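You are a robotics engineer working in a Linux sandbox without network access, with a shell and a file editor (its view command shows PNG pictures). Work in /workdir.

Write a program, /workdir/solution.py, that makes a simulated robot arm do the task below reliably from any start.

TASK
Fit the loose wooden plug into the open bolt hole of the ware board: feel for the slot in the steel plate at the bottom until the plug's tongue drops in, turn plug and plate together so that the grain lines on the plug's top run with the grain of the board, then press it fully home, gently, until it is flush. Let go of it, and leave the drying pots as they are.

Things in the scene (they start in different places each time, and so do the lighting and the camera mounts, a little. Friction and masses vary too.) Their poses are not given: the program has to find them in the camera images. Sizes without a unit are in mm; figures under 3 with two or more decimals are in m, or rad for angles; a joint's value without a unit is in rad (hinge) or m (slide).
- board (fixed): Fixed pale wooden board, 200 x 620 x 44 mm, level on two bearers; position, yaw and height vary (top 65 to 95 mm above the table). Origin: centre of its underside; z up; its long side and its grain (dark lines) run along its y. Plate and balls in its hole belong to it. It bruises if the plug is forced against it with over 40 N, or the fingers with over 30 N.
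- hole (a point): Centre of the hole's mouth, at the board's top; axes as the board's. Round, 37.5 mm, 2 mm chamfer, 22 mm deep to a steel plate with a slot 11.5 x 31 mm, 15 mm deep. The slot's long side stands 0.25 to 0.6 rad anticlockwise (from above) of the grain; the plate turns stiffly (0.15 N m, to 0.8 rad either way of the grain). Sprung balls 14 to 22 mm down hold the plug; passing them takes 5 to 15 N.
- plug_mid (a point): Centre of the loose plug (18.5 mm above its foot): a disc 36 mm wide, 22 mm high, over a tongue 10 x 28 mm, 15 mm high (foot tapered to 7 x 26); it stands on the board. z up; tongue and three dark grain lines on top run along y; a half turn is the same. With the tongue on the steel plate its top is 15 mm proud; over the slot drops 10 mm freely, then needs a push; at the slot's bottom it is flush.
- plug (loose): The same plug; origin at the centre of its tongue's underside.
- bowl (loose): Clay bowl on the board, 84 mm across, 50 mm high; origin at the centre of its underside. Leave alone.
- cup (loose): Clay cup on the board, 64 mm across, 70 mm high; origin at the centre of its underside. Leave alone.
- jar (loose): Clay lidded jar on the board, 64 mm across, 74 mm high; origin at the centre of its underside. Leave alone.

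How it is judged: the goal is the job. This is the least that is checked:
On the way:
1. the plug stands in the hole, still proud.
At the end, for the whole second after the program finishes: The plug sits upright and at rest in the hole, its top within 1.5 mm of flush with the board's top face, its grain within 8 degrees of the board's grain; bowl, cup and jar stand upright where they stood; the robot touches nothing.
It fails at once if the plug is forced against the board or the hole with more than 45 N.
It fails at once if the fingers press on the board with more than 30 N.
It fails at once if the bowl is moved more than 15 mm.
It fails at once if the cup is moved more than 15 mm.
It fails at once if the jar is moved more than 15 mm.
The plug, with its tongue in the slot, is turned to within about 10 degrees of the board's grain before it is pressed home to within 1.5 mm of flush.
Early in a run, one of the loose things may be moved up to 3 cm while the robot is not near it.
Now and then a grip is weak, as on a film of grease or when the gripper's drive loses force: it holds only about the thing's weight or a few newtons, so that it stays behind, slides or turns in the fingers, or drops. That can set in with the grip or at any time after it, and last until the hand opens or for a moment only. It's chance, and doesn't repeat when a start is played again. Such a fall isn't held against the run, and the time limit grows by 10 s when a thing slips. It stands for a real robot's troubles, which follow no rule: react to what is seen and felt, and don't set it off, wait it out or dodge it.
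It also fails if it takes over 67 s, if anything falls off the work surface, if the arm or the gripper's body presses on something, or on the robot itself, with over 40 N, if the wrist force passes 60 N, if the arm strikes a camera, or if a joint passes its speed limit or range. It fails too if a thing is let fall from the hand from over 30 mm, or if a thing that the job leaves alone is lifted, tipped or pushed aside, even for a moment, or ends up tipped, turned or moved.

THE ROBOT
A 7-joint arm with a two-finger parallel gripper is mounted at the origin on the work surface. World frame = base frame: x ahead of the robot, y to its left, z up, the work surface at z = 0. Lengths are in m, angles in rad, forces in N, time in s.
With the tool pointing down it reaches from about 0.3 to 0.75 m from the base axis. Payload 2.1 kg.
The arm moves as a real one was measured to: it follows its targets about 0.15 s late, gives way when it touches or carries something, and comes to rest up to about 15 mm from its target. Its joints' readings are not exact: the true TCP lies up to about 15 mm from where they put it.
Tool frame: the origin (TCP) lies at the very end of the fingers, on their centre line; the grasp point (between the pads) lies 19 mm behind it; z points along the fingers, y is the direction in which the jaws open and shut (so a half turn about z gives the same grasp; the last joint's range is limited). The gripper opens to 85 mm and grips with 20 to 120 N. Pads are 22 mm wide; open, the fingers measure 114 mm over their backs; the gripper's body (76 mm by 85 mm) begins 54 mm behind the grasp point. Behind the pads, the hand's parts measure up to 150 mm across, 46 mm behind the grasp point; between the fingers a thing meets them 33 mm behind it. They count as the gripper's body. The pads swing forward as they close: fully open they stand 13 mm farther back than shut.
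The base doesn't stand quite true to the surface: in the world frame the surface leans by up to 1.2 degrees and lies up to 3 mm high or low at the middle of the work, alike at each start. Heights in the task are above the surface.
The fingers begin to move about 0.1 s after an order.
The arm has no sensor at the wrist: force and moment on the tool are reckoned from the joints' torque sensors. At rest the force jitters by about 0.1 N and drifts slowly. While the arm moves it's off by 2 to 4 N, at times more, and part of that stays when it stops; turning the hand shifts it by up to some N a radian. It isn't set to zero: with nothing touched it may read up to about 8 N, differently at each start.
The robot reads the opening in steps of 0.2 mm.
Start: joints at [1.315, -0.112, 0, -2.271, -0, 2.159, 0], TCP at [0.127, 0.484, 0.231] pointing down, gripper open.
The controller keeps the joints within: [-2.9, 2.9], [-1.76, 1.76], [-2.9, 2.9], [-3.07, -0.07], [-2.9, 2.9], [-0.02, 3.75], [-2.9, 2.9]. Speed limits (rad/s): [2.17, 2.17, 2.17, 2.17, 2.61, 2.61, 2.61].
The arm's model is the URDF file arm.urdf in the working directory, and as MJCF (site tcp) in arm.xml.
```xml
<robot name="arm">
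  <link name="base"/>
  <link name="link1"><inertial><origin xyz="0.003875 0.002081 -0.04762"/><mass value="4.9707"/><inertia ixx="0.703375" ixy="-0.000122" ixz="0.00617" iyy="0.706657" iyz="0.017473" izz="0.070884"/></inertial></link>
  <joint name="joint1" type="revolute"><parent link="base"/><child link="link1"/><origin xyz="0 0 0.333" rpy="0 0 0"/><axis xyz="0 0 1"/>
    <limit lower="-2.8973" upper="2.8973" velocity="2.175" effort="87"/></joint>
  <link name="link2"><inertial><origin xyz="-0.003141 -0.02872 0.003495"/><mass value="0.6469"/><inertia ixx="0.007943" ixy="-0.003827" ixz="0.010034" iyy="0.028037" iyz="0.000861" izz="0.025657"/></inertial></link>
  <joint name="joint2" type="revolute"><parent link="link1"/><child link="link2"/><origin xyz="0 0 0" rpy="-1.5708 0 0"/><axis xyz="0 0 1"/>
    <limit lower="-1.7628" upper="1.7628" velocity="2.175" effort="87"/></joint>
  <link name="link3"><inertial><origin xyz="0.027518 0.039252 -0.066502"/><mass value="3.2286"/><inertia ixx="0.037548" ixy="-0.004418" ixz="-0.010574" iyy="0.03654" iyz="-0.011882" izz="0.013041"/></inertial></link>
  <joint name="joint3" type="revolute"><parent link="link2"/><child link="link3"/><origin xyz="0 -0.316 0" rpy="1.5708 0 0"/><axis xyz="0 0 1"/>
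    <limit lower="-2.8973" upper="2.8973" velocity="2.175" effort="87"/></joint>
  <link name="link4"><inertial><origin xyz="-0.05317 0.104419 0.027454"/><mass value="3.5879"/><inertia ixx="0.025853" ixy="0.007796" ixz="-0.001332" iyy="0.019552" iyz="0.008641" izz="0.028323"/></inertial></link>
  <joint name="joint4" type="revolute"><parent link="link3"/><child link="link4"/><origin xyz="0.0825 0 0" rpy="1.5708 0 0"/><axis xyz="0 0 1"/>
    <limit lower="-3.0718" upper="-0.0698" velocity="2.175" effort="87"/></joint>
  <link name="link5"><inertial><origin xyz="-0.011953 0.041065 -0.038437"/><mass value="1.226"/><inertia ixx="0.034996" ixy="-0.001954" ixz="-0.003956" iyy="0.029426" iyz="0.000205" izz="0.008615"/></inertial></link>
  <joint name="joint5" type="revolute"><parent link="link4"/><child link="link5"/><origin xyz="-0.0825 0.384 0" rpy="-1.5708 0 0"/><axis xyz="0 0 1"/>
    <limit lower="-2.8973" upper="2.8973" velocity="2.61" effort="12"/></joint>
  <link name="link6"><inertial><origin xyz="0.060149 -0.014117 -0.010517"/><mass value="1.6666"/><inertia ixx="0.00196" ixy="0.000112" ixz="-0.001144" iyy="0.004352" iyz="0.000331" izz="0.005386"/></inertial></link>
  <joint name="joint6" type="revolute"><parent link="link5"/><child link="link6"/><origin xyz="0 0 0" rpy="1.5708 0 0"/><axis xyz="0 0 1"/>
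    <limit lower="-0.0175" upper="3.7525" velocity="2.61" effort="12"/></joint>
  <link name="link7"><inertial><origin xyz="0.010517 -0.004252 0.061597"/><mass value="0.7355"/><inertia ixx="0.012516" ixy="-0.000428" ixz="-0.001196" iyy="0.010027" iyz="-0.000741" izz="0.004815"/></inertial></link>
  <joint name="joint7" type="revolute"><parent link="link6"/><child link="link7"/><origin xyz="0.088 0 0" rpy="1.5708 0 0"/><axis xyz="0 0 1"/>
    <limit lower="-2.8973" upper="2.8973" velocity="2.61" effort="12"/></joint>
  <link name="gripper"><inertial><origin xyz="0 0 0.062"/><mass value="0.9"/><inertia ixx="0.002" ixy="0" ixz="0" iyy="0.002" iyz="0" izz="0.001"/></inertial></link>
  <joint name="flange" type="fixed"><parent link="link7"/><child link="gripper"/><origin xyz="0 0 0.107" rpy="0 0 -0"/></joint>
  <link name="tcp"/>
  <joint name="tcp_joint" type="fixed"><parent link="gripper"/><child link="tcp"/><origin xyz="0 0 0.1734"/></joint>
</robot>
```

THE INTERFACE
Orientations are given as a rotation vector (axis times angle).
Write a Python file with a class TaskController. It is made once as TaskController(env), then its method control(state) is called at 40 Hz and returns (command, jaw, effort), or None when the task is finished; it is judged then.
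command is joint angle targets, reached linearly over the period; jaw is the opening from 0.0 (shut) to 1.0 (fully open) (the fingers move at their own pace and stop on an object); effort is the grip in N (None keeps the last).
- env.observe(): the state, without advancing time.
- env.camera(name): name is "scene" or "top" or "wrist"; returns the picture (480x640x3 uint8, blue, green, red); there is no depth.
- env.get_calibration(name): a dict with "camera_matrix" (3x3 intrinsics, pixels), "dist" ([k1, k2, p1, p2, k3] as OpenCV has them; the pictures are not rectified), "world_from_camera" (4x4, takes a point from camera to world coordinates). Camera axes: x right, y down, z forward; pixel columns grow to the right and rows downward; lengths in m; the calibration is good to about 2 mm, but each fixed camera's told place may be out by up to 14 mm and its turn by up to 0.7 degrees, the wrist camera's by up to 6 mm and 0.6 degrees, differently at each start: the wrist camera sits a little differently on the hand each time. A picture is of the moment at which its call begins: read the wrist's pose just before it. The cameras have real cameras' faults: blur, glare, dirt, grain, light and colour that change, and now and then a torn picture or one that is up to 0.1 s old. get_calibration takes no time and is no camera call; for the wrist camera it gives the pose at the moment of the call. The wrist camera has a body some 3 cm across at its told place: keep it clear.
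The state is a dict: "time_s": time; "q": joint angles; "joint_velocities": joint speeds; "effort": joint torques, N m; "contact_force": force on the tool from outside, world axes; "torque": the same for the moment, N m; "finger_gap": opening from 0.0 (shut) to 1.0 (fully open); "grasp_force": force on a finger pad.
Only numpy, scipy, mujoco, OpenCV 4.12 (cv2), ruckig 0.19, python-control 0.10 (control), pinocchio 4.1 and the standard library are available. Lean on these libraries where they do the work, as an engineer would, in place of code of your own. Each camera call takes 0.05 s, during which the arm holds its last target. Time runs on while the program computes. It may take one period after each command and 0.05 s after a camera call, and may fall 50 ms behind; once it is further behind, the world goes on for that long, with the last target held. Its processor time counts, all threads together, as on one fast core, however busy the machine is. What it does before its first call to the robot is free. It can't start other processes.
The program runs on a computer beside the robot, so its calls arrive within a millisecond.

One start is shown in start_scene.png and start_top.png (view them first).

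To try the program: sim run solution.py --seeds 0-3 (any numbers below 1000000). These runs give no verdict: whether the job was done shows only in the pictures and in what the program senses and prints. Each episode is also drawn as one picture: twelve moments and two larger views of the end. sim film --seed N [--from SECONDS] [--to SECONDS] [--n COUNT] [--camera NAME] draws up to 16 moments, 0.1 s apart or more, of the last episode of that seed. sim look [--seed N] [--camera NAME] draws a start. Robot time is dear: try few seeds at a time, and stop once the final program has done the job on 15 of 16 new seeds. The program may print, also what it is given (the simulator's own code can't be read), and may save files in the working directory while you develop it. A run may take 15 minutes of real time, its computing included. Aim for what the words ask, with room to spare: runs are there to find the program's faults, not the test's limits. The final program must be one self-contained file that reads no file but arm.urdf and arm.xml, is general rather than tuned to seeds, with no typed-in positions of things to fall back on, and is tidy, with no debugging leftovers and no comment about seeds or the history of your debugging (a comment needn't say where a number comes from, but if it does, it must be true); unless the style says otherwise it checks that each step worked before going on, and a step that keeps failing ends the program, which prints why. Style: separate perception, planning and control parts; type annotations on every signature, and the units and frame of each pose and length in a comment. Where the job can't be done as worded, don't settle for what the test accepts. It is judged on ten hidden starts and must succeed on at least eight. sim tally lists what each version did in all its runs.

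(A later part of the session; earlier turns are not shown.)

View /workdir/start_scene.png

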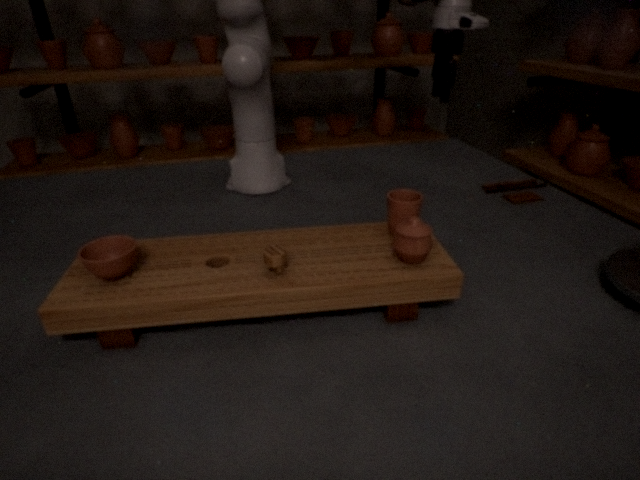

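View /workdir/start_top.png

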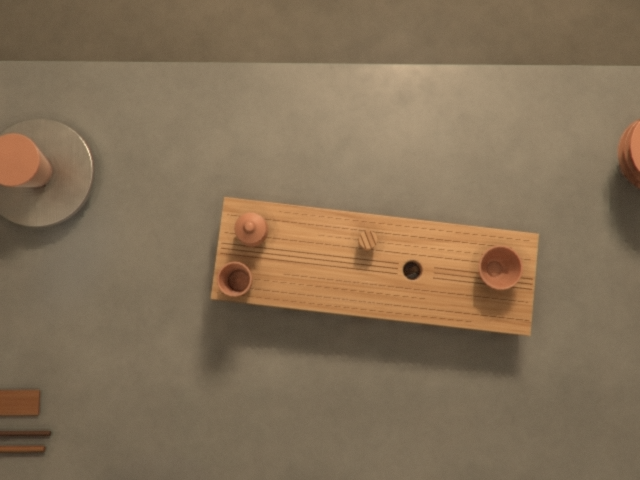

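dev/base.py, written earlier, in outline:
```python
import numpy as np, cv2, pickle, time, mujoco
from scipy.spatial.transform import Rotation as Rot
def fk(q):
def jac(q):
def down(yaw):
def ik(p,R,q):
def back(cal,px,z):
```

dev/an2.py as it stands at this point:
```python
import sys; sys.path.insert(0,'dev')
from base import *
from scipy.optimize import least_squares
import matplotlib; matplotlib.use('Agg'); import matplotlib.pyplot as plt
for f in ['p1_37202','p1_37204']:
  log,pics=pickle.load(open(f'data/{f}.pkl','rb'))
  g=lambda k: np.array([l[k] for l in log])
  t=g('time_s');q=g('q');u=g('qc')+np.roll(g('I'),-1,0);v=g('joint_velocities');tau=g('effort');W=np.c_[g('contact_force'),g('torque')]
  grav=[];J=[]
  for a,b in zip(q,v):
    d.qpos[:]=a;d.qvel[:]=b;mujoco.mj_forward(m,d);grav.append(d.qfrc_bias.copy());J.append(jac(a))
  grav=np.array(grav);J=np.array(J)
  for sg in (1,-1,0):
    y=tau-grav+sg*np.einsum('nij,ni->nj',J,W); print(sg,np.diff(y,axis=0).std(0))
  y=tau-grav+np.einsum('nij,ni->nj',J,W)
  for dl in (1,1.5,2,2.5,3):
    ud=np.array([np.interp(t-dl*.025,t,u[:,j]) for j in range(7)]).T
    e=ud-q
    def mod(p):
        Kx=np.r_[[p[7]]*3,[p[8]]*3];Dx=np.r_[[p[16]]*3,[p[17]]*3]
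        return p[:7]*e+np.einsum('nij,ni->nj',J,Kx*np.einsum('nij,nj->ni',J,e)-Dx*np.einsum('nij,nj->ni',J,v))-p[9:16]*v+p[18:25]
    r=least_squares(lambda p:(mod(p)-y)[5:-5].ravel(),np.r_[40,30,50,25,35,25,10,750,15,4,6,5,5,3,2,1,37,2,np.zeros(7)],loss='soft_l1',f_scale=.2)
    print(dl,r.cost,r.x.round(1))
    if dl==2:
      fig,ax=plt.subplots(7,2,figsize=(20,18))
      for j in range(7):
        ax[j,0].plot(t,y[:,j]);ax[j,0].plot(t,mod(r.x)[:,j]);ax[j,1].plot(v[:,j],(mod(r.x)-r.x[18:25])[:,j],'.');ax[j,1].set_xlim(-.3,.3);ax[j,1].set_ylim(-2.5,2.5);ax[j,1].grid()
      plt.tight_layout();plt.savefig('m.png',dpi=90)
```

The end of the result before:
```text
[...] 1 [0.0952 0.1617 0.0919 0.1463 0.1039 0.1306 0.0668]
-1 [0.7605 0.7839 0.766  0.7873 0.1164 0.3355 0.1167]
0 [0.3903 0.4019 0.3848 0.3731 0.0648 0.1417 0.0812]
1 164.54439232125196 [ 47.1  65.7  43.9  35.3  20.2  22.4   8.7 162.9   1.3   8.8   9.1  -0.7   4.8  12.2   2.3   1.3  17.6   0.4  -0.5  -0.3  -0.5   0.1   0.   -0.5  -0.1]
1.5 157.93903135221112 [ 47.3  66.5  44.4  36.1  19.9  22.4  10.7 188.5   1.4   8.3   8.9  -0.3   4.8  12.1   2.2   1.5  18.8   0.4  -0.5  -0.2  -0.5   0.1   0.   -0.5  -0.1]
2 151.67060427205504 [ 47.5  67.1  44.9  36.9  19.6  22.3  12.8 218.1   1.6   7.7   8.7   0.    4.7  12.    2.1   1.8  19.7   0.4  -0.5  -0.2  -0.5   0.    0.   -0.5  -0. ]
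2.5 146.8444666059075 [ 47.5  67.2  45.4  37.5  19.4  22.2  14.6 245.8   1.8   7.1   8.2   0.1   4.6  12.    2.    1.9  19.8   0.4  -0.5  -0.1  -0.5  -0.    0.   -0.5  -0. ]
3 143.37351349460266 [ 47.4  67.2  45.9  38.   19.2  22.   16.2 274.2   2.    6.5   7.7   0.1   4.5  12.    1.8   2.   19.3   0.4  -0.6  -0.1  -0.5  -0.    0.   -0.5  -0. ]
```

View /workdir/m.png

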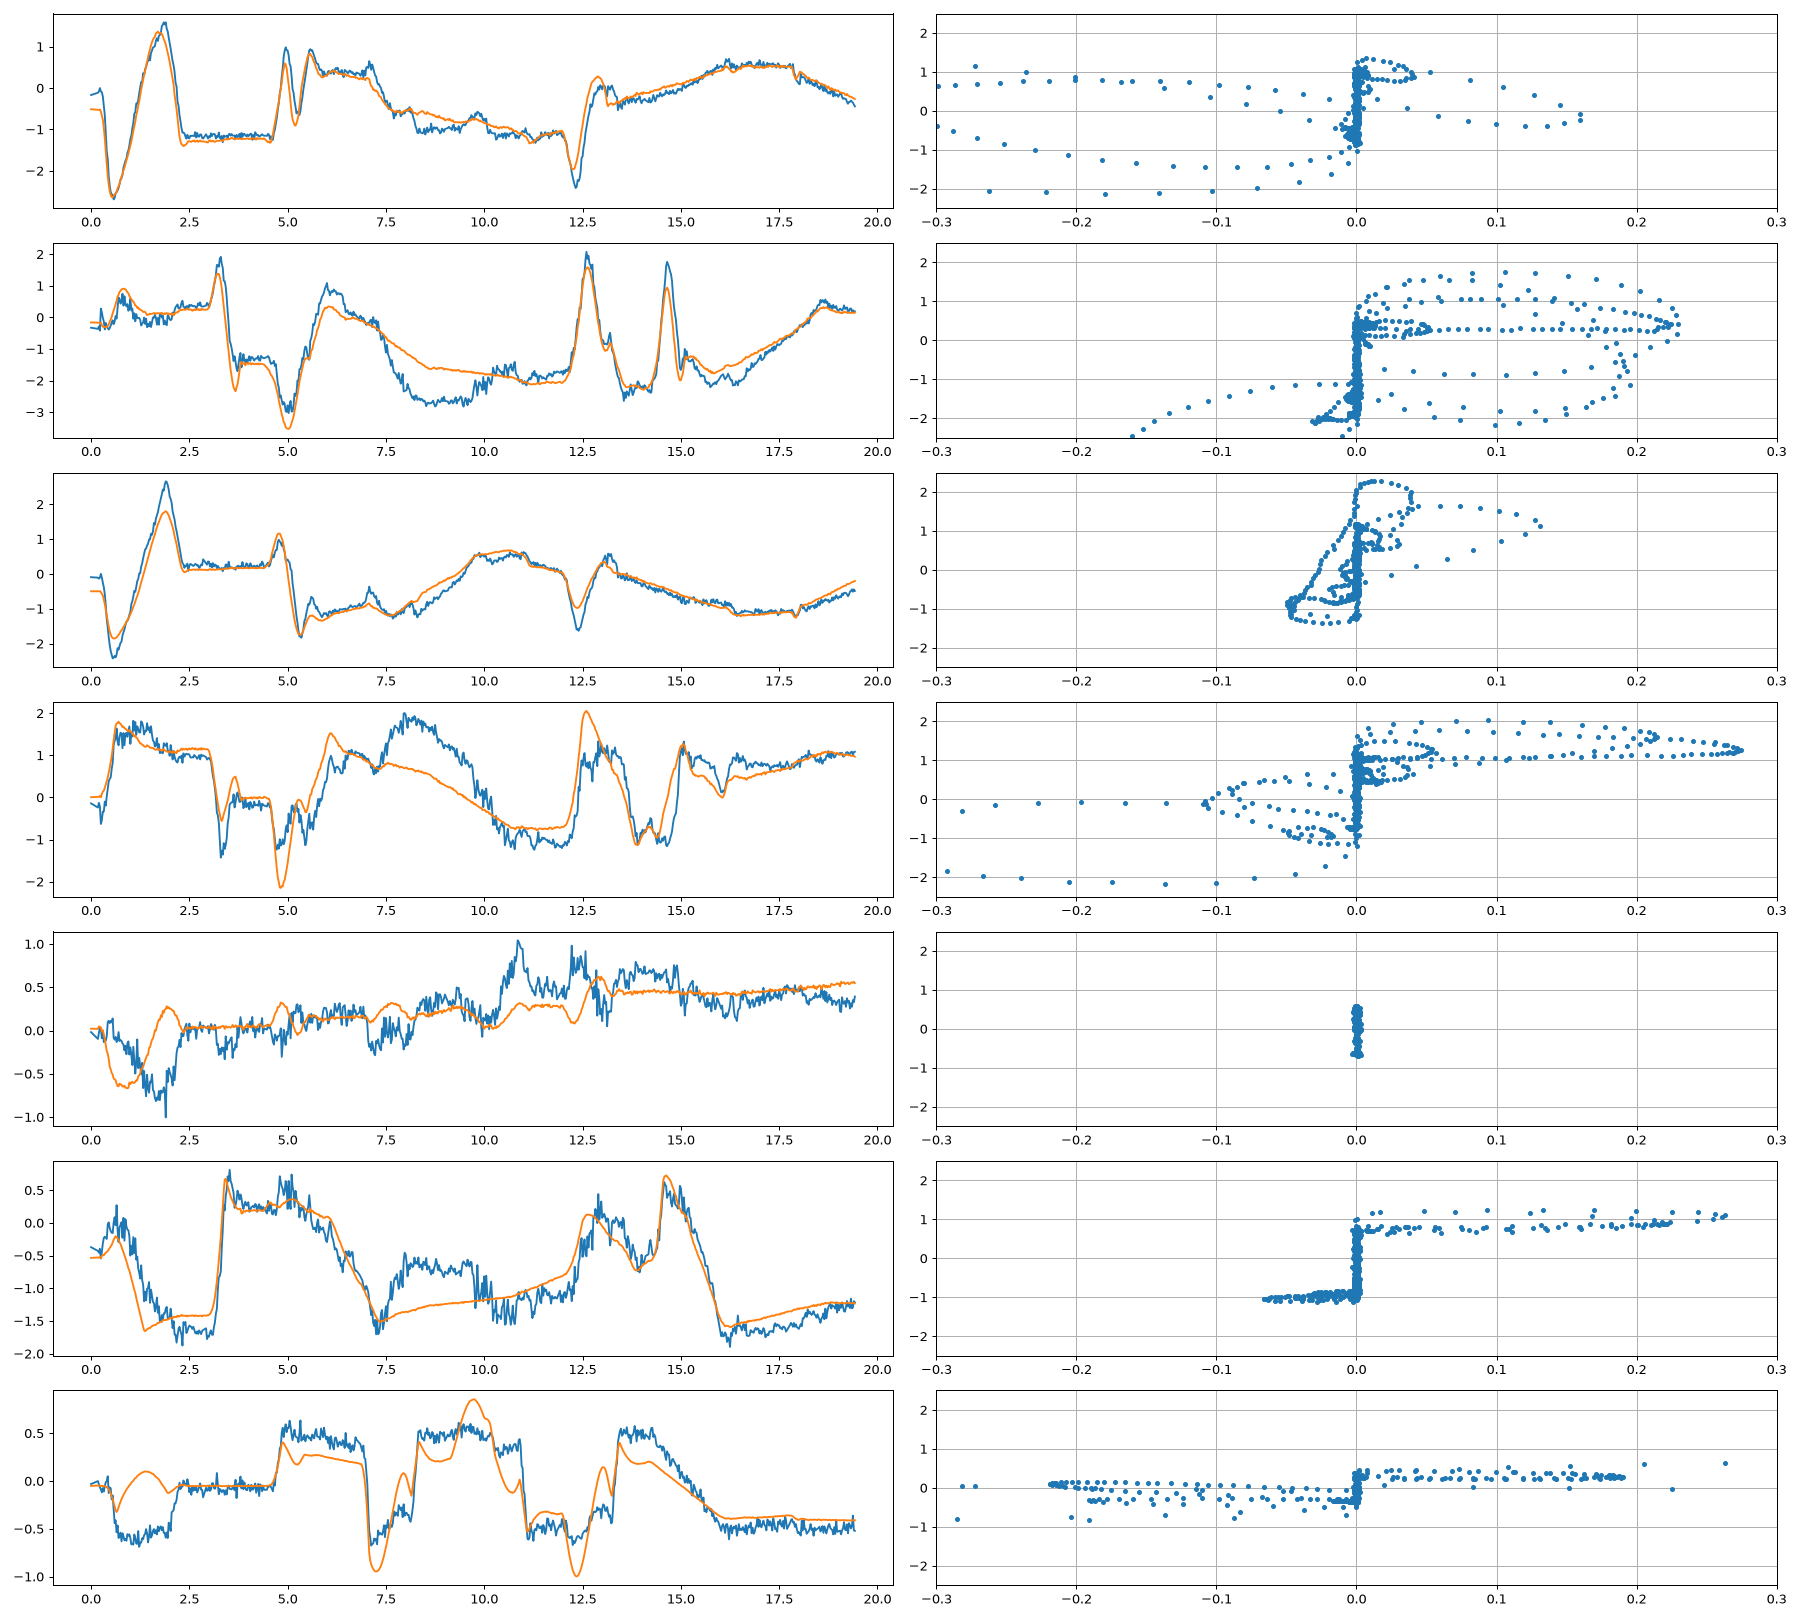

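```bash
cd /workdir; cat > dev/an2.py <<'E'
import sys; sys.path.insert(0,'dev')
from base import *
from scipy.optimize import least_squares
import matplotlib; matplotlib.use('Agg'); import matplotlib.pyplot as plt
for f in ['p1_37202','p1_37204']:
  log,pics=pickle.load(open(f'data/{f}.pkl','rb'))
  g=lambda k: np.array([l[k] for l in log])
  t=g('time_s');q=g('q');u=g('qc')+np.roll(g('I'),-1,0);u[-1]=u[-2];v=g('joint_velocities');tau=g('effort');W=np.c_[g('contact_force'),g('torque')]
  grav=[];J=[];Z=[]
  for a,b in zip(q,v):
    d.qpos[:]=a;d.qvel[:]=b*0;mujoco.mj_forward(m,d);grav.append(d.qfrc_bias.copy());J.append(jac(a));Z.append(fk(a)[:3,2])
  grav=np.array(grav);J0=np.array(J);Z=np.array(Z)
  def Jat(o):
    J=J0.copy(); J[:,:3]+=np.cross(J0[:,3:].transpose(0,2,1),(-o*Z)[:,None,:]).transpose(0,2,1); return J
  for o in (0,.019,.1,.15,.1734,.2,.28):
    y=tau-grav+np.einsum('nij,ni->nj',Jat(o),W); print(o,np.diff(y,axis=0).std(0))
  y=tau-grav+np.einsum('nij,ni->nj',Jat(.1734),W)
  def mod(p):
        ud=np.array([np.interp(t-p[26]*.025,t,u[:,j]) for j in range(7)]).T
        e=ud-q; J=Jat(p[25])
        Kx=np.r_[[p[7]]*3,[p[8]]*3];Dx=np.r_[[p[16]]*3,[p[17]]*3]
        return p[:7]*e+np.einsum('nij,ni->nj',J,Kx*np.einsum('nij,nj->ni',J,e)-Dx*np.einsum('nij,nj->ni',J,v))-p[9:16]*v+p[18:25]
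  r=least_squares(lambda p:(mod(p)-y)[5:-5].ravel(),np.r_[40,30,50,25,35,25,10,750,15,4,6,5,5,3,2,1,37,2,np.zeros(7),.17,1.5],loss='soft_l1',f_scale=.2)
  print(r.cost,r.x.round(2))
  fig,ax=plt.subplots(7,2,figsize=(20,18))
  for j in range(7):
        ax[j,0].plot(t,y[:,j]);ax[j,0].plot(t,mod(r.x)[:,j]);ax[j,1].plot(v[:,j],(mod(r.x)-r.x[18:25])[:,j],'.');ax[j,1].set_xlim(-.3,.3);ax[j,1].set_ylim(-2.5,2.5);ax[j,1].grid()
  plt.tight_layout();plt.savefig('m.png',dpi=90)
E
python dev/an2.py
```

View /workdir/m.png

```text
0 [0.1037 0.1511 0.1009 0.1389 0.1084 0.123  0.0638]
0.019 [0.1037 0.1438 0.1004 0.1308 0.1005 0.1143 0.0638]
0.1 [0.1036 0.1196 0.0987 0.1028 0.0718 0.0836 0.0638]
0.15 [0.1035 0.1122 0.0983 0.0936 0.0614 0.0739 0.0638]
0.1734 [0.1035 0.1112 0.0982 0.0921 0.0597 0.0729 0.0638]
0.2 [0.1035 0.1121 0.0982 0.0929 0.0606 0.0749 0.0638]
0.28 [0.1034 0.1266 0.099  0.1093 0.0785 0.0968 0.0638]
19.996657839682992 [ 41.01  34.43  50.36  27.31 626.1   24.81  10.66 607.93  12.56   4.42   6.44   7.1    3.99  -6.92   1.8    0.84  21.14   1.53  -0.31  -0.02  -0.22   0.01   0.02  -0.07
  -0.08   0.18   4.48]
0 [0.0944 0.1617 0.0916 0.1461 0.1039 0.1306 0.0668]
0.019 [0.0944 0.1542 0.0913 0.1375 0.097  0.1208 0.0668]
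0.1 [0.0945 0.1293 0.0905 0.1072 0.0724 0.0846 0.0668]
0.15 [0.0945 0.1216 0.0902 0.0968 0.0639 0.0708 0.0668]
0.1734 [0.0945 0.1206 0.0902 0.0949 0.0626 0.0681 0.0668]
0.2 [0.0945 0.1214 0.0902 0.0953 0.0633 0.0687 0.0668]
0.28 [0.0945 0.1361 0.0907 0.1119 0.0781 0.0901 0.0668]
20.294445700777057 [ 41.99  37.01  48.09  28.61  35.31  24.82  10.66 627.72  13.3    4.45   6.58   6.7    4.36  -0.88   1.52   0.83  21.39   1.61  -0.3   -0.05  -0.24  -0.03  -0.01  -0.07
  -0.08   0.17   4.5 ]
```

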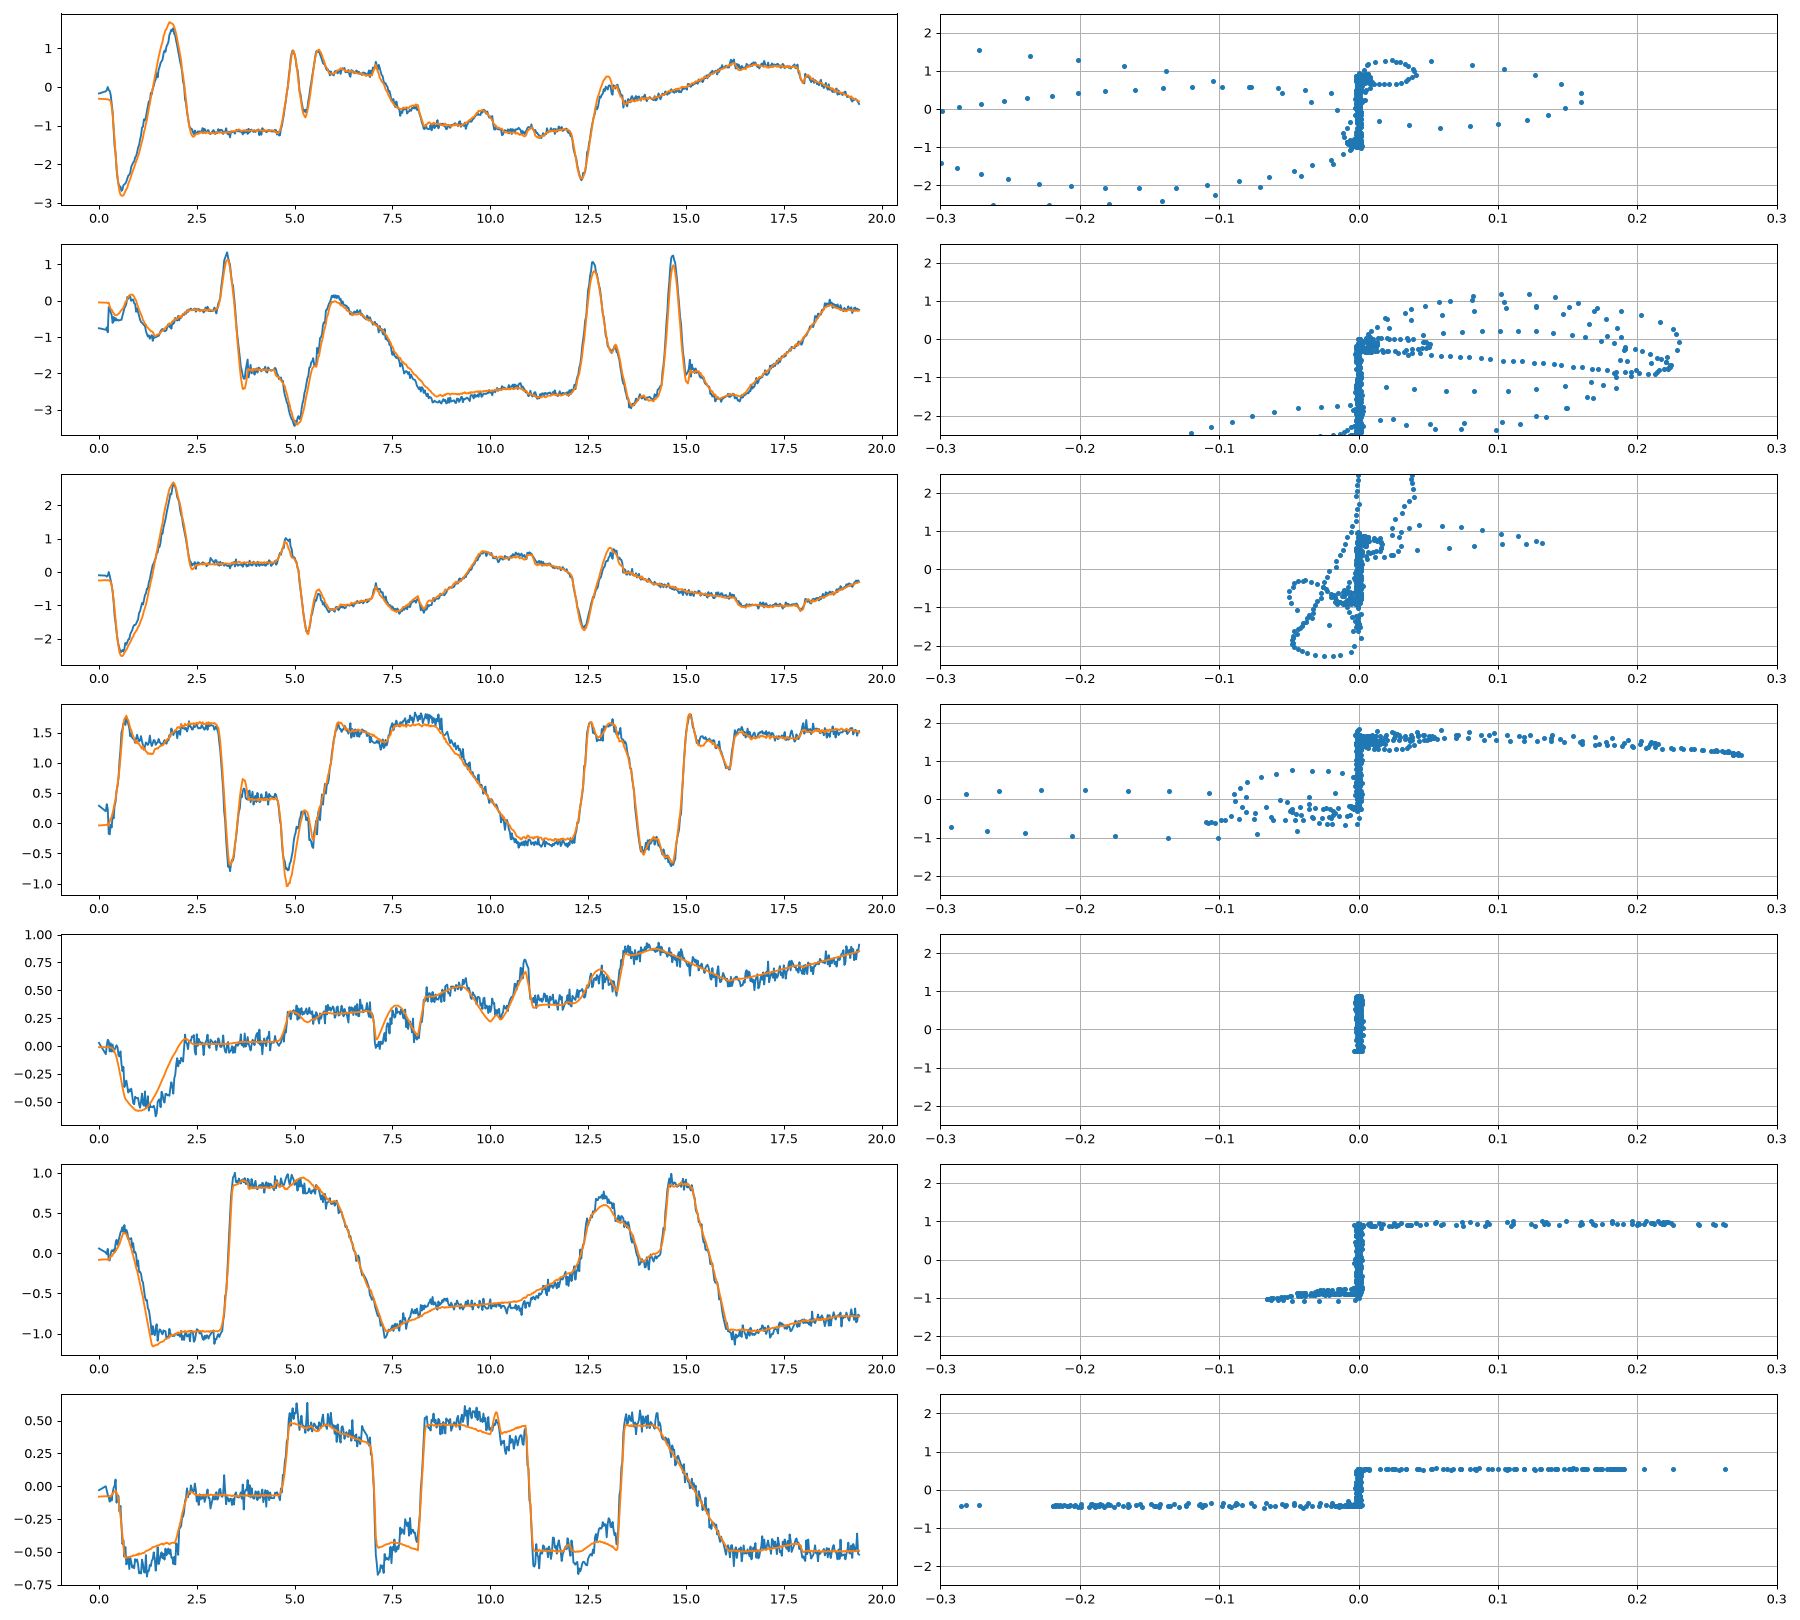

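```bash
cd /workdir; cat > dev/an3.py <<'E'
import sys; sys.path.insert(0,'dev')
from base import *
from scipy.optimize import least_squares
from scipy.signal import lfilter
for f in ['p1_37202','p1_37204']:
  log,pics=pickle.load(open(f'data/{f}.pkl','rb'))
  g=lambda k: np.array([l[k] for l in log])
  t=g('time_s');q=g('q');u=g('qc')+np.roll(g('I'),-1,0);u[-1]=u[-2];v=g('joint_velocities');tau=g('effort');W=np.c_[g('contact_force'),g('torque')]
  grav=[];J=[];Z=[]
  for a,b in zip(q,v):
    d.qpos[:]=a;d.qvel[:]=b*0;mujoco.mj_forward(m,d);grav.append(d.qfrc_bias.copy());J.append(jac(a));Z.append(fk(a)[:3,2])
  grav=np.array(grav);J=np.array(J);Z=np.array(Z)
  J[:,:3]+=np.cross(J[:,3:].transpose(0,2,1),(-.1734*Z)[:,None,:]).transpose(0,2,1)
  y=tau-grav+np.einsum('nij,ni->nj',J,W)
  tt=np.arange(0,t[-1]+.1,.0025)
  def mod(p):
        uu=np.array([np.interp(tt-.025-p[26],t,u[:,j]) for j in range(7)]).T
        a=np.exp(-.0025/p[25]); uu=lfilter([1-a],[1,-a],uu-uu[0],axis=0)+uu[0]
        e=np.array([np.interp(t,tt,uu[:,j]) for j in range(7)]).T-q
        Kx=np.r_[[p[7]]*3,[p[8]]*3];Dx=np.r_[[p[16]]*3,[p[17]]*3]
        return p[:7]*e+np.einsum('nij,ni->nj',J,Kx*np.einsum('nij,nj->ni',J,e)-Dx*np.einsum('nij,nj->ni',J,v))-p[9:16]*v+p[18:25]
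  p0=np.r_[40,30,50,25,35,25,10,750,15,4,6,5,5,3,2,1,37,2,np.zeros(7),.04,.04]
  sel=t>2.5
  r=least_squares(lambda p:np.r_[(mod(p)-y)[sel].ravel(),(p-p0)[[4,13]]],p0,loss='soft_l1',f_scale=.2,x_scale=abs(p0)+.1)
  print(r.cost,r.x.round(3))
  n=mod(r.x)
  M=[]
  acc=np.gradient(v,t,axis=0)
  for a,b,c in zip(q,v,acc):
    d.qpos[:]=a;d.qvel[:]=b;mujoco.mj_forward(m,d);d.qacc[:]=c;o=np.zeros(7);mujoco.mj_rne(m,d,1,o);M.append(o+m.dof_armature*c)
  n=n-r.x[18:25]-(np.array(M)-grav)
  for j in range(7):
    p=np.median(n[(v[:,j]>.006)&sel,j]);mm=np.median(n[(v[:,j]<-.006)&sel,j]);print(j,'fric',round((p-mm)/2,2),'bias',round((p+mm)/2,2))
  print(q[500],np.diff(q[t<4.4][-15:],axis=0).std(0),v[t<4.4][-15:].std(0))
# rectify
Z=[]
for f,z in [('p1_37202',.075),('p1_37204',.075)]:
  log,pics=pickle.load(open(f'data/{f}.pkl','rb'))
  ctr,a,_=board(pics[0][3],pics[0][2]);ex=np.array([np.cos(a),np.sin(a),0]); ey=np.array([-ex[1],ex[0],0])
  for i in (3,5):
    _,st,c,im=pics[i]
    X,Y=np.meshgrid(np.arange(-.12,.12,.0004),np.arange(-.19,.19,.0004),indexing='ij')
    P=np.r_[ctr,z]+X[...,None]*ex+Y[...,None]*ey
    Ti=np.linalg.inv(c['world_from_camera']);Pc=P.reshape(-1,3)@Ti[:3,:3].T+Ti[:3,3]
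    uv=cv2.projectPoints(Pc,np.zeros(3),np.zeros(3),c['camera_matrix'],c['dist'])[0].reshape(*X.shape,2).astype(np.float32)
    Z.append(cv2.remap(im,uv,None,cv2.INTER_CUBIC))
cv2.imwrite('m0.png',np.vstack([np.hstack(Z[:2]),np.hstack(Z[2:])]))
E
python dev/an3.py 2>&1 | grep -v Warn
```

View /workdir/m0.png

```text
  return p[:7]*e+np.einsum('nij,ni->nj',J,Kx*np.einsum('nij,nj->ni',J,e)-Dx*np.einsum('nij,nj->ni',J,v))-p[9:16]*v+p[18:25]
  return _methods._mean(a, axis=axis, dtype=dtype,
  ret = ret.dtype.type(ret / rcount)
  return p[:7]*e+np.einsum('nij,ni->nj',J,Kx*np.einsum('nij,nj->ni',J,e)-Dx*np.einsum('nij,nj->ni',J,v))-p[9:16]*v+p[18:25]
12.936706024630801 [ 40.675  33.368  49.696  28.222  35.     24.921  11.77  641.255  13.165   4.295   5.907   6.398   5.196   2.997   1.698   1.041  24.663   1.637  -0.301   0.044  -0.224
  -0.054  -0.006  -0.091  -0.079   0.      0.082]
0 fric 0.82 bias 0.11
1 fric 1.23 bias -1.44
2 fric 0.63 bias -0.04
3 fric 0.91 bias 0.61
4 fric nan bias nan
5 fric 0.87 bias 0.03
6 fric 0.49 bias 0.07
[-0.1605  0.187  -0.0012 -2.0851 -0.      2.2407  0.3749] [0. 0. 0. 0. 0. 0. 0.] [0.0008 0.0009 0.0008 0.0009 0.0006 0.0006 0.0007]
12.91178280412759 [ 41.186  34.088  48.288  27.818  35.003  24.955  10.841 669.511  13.94    4.485   6.402   5.672   4.883   2.998   1.585   0.922  25.78    1.731  -0.287   0.021  -0.228
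  -0.085  -0.01   -0.093  -0.073   0.      0.083]
0 fric 0.81 bias -0.02
1 fric 1.26 bias -1.47
2 fric 0.67 bias -0.08
3 fric 0.89 bias 0.71
4 fric nan bias nan
5 fric 0.9 bias 0.03
6 fric 0.49 bias 0.07
[ 0.0606  0.1867  0.0003 -2.0872 -0.0005  2.2719 -0.1554] [0. 0. 0. 0. 0. 0. 0.] [0.0006 0.0008 0.0008 0.0008 0.001  0.001  0.0007]
```

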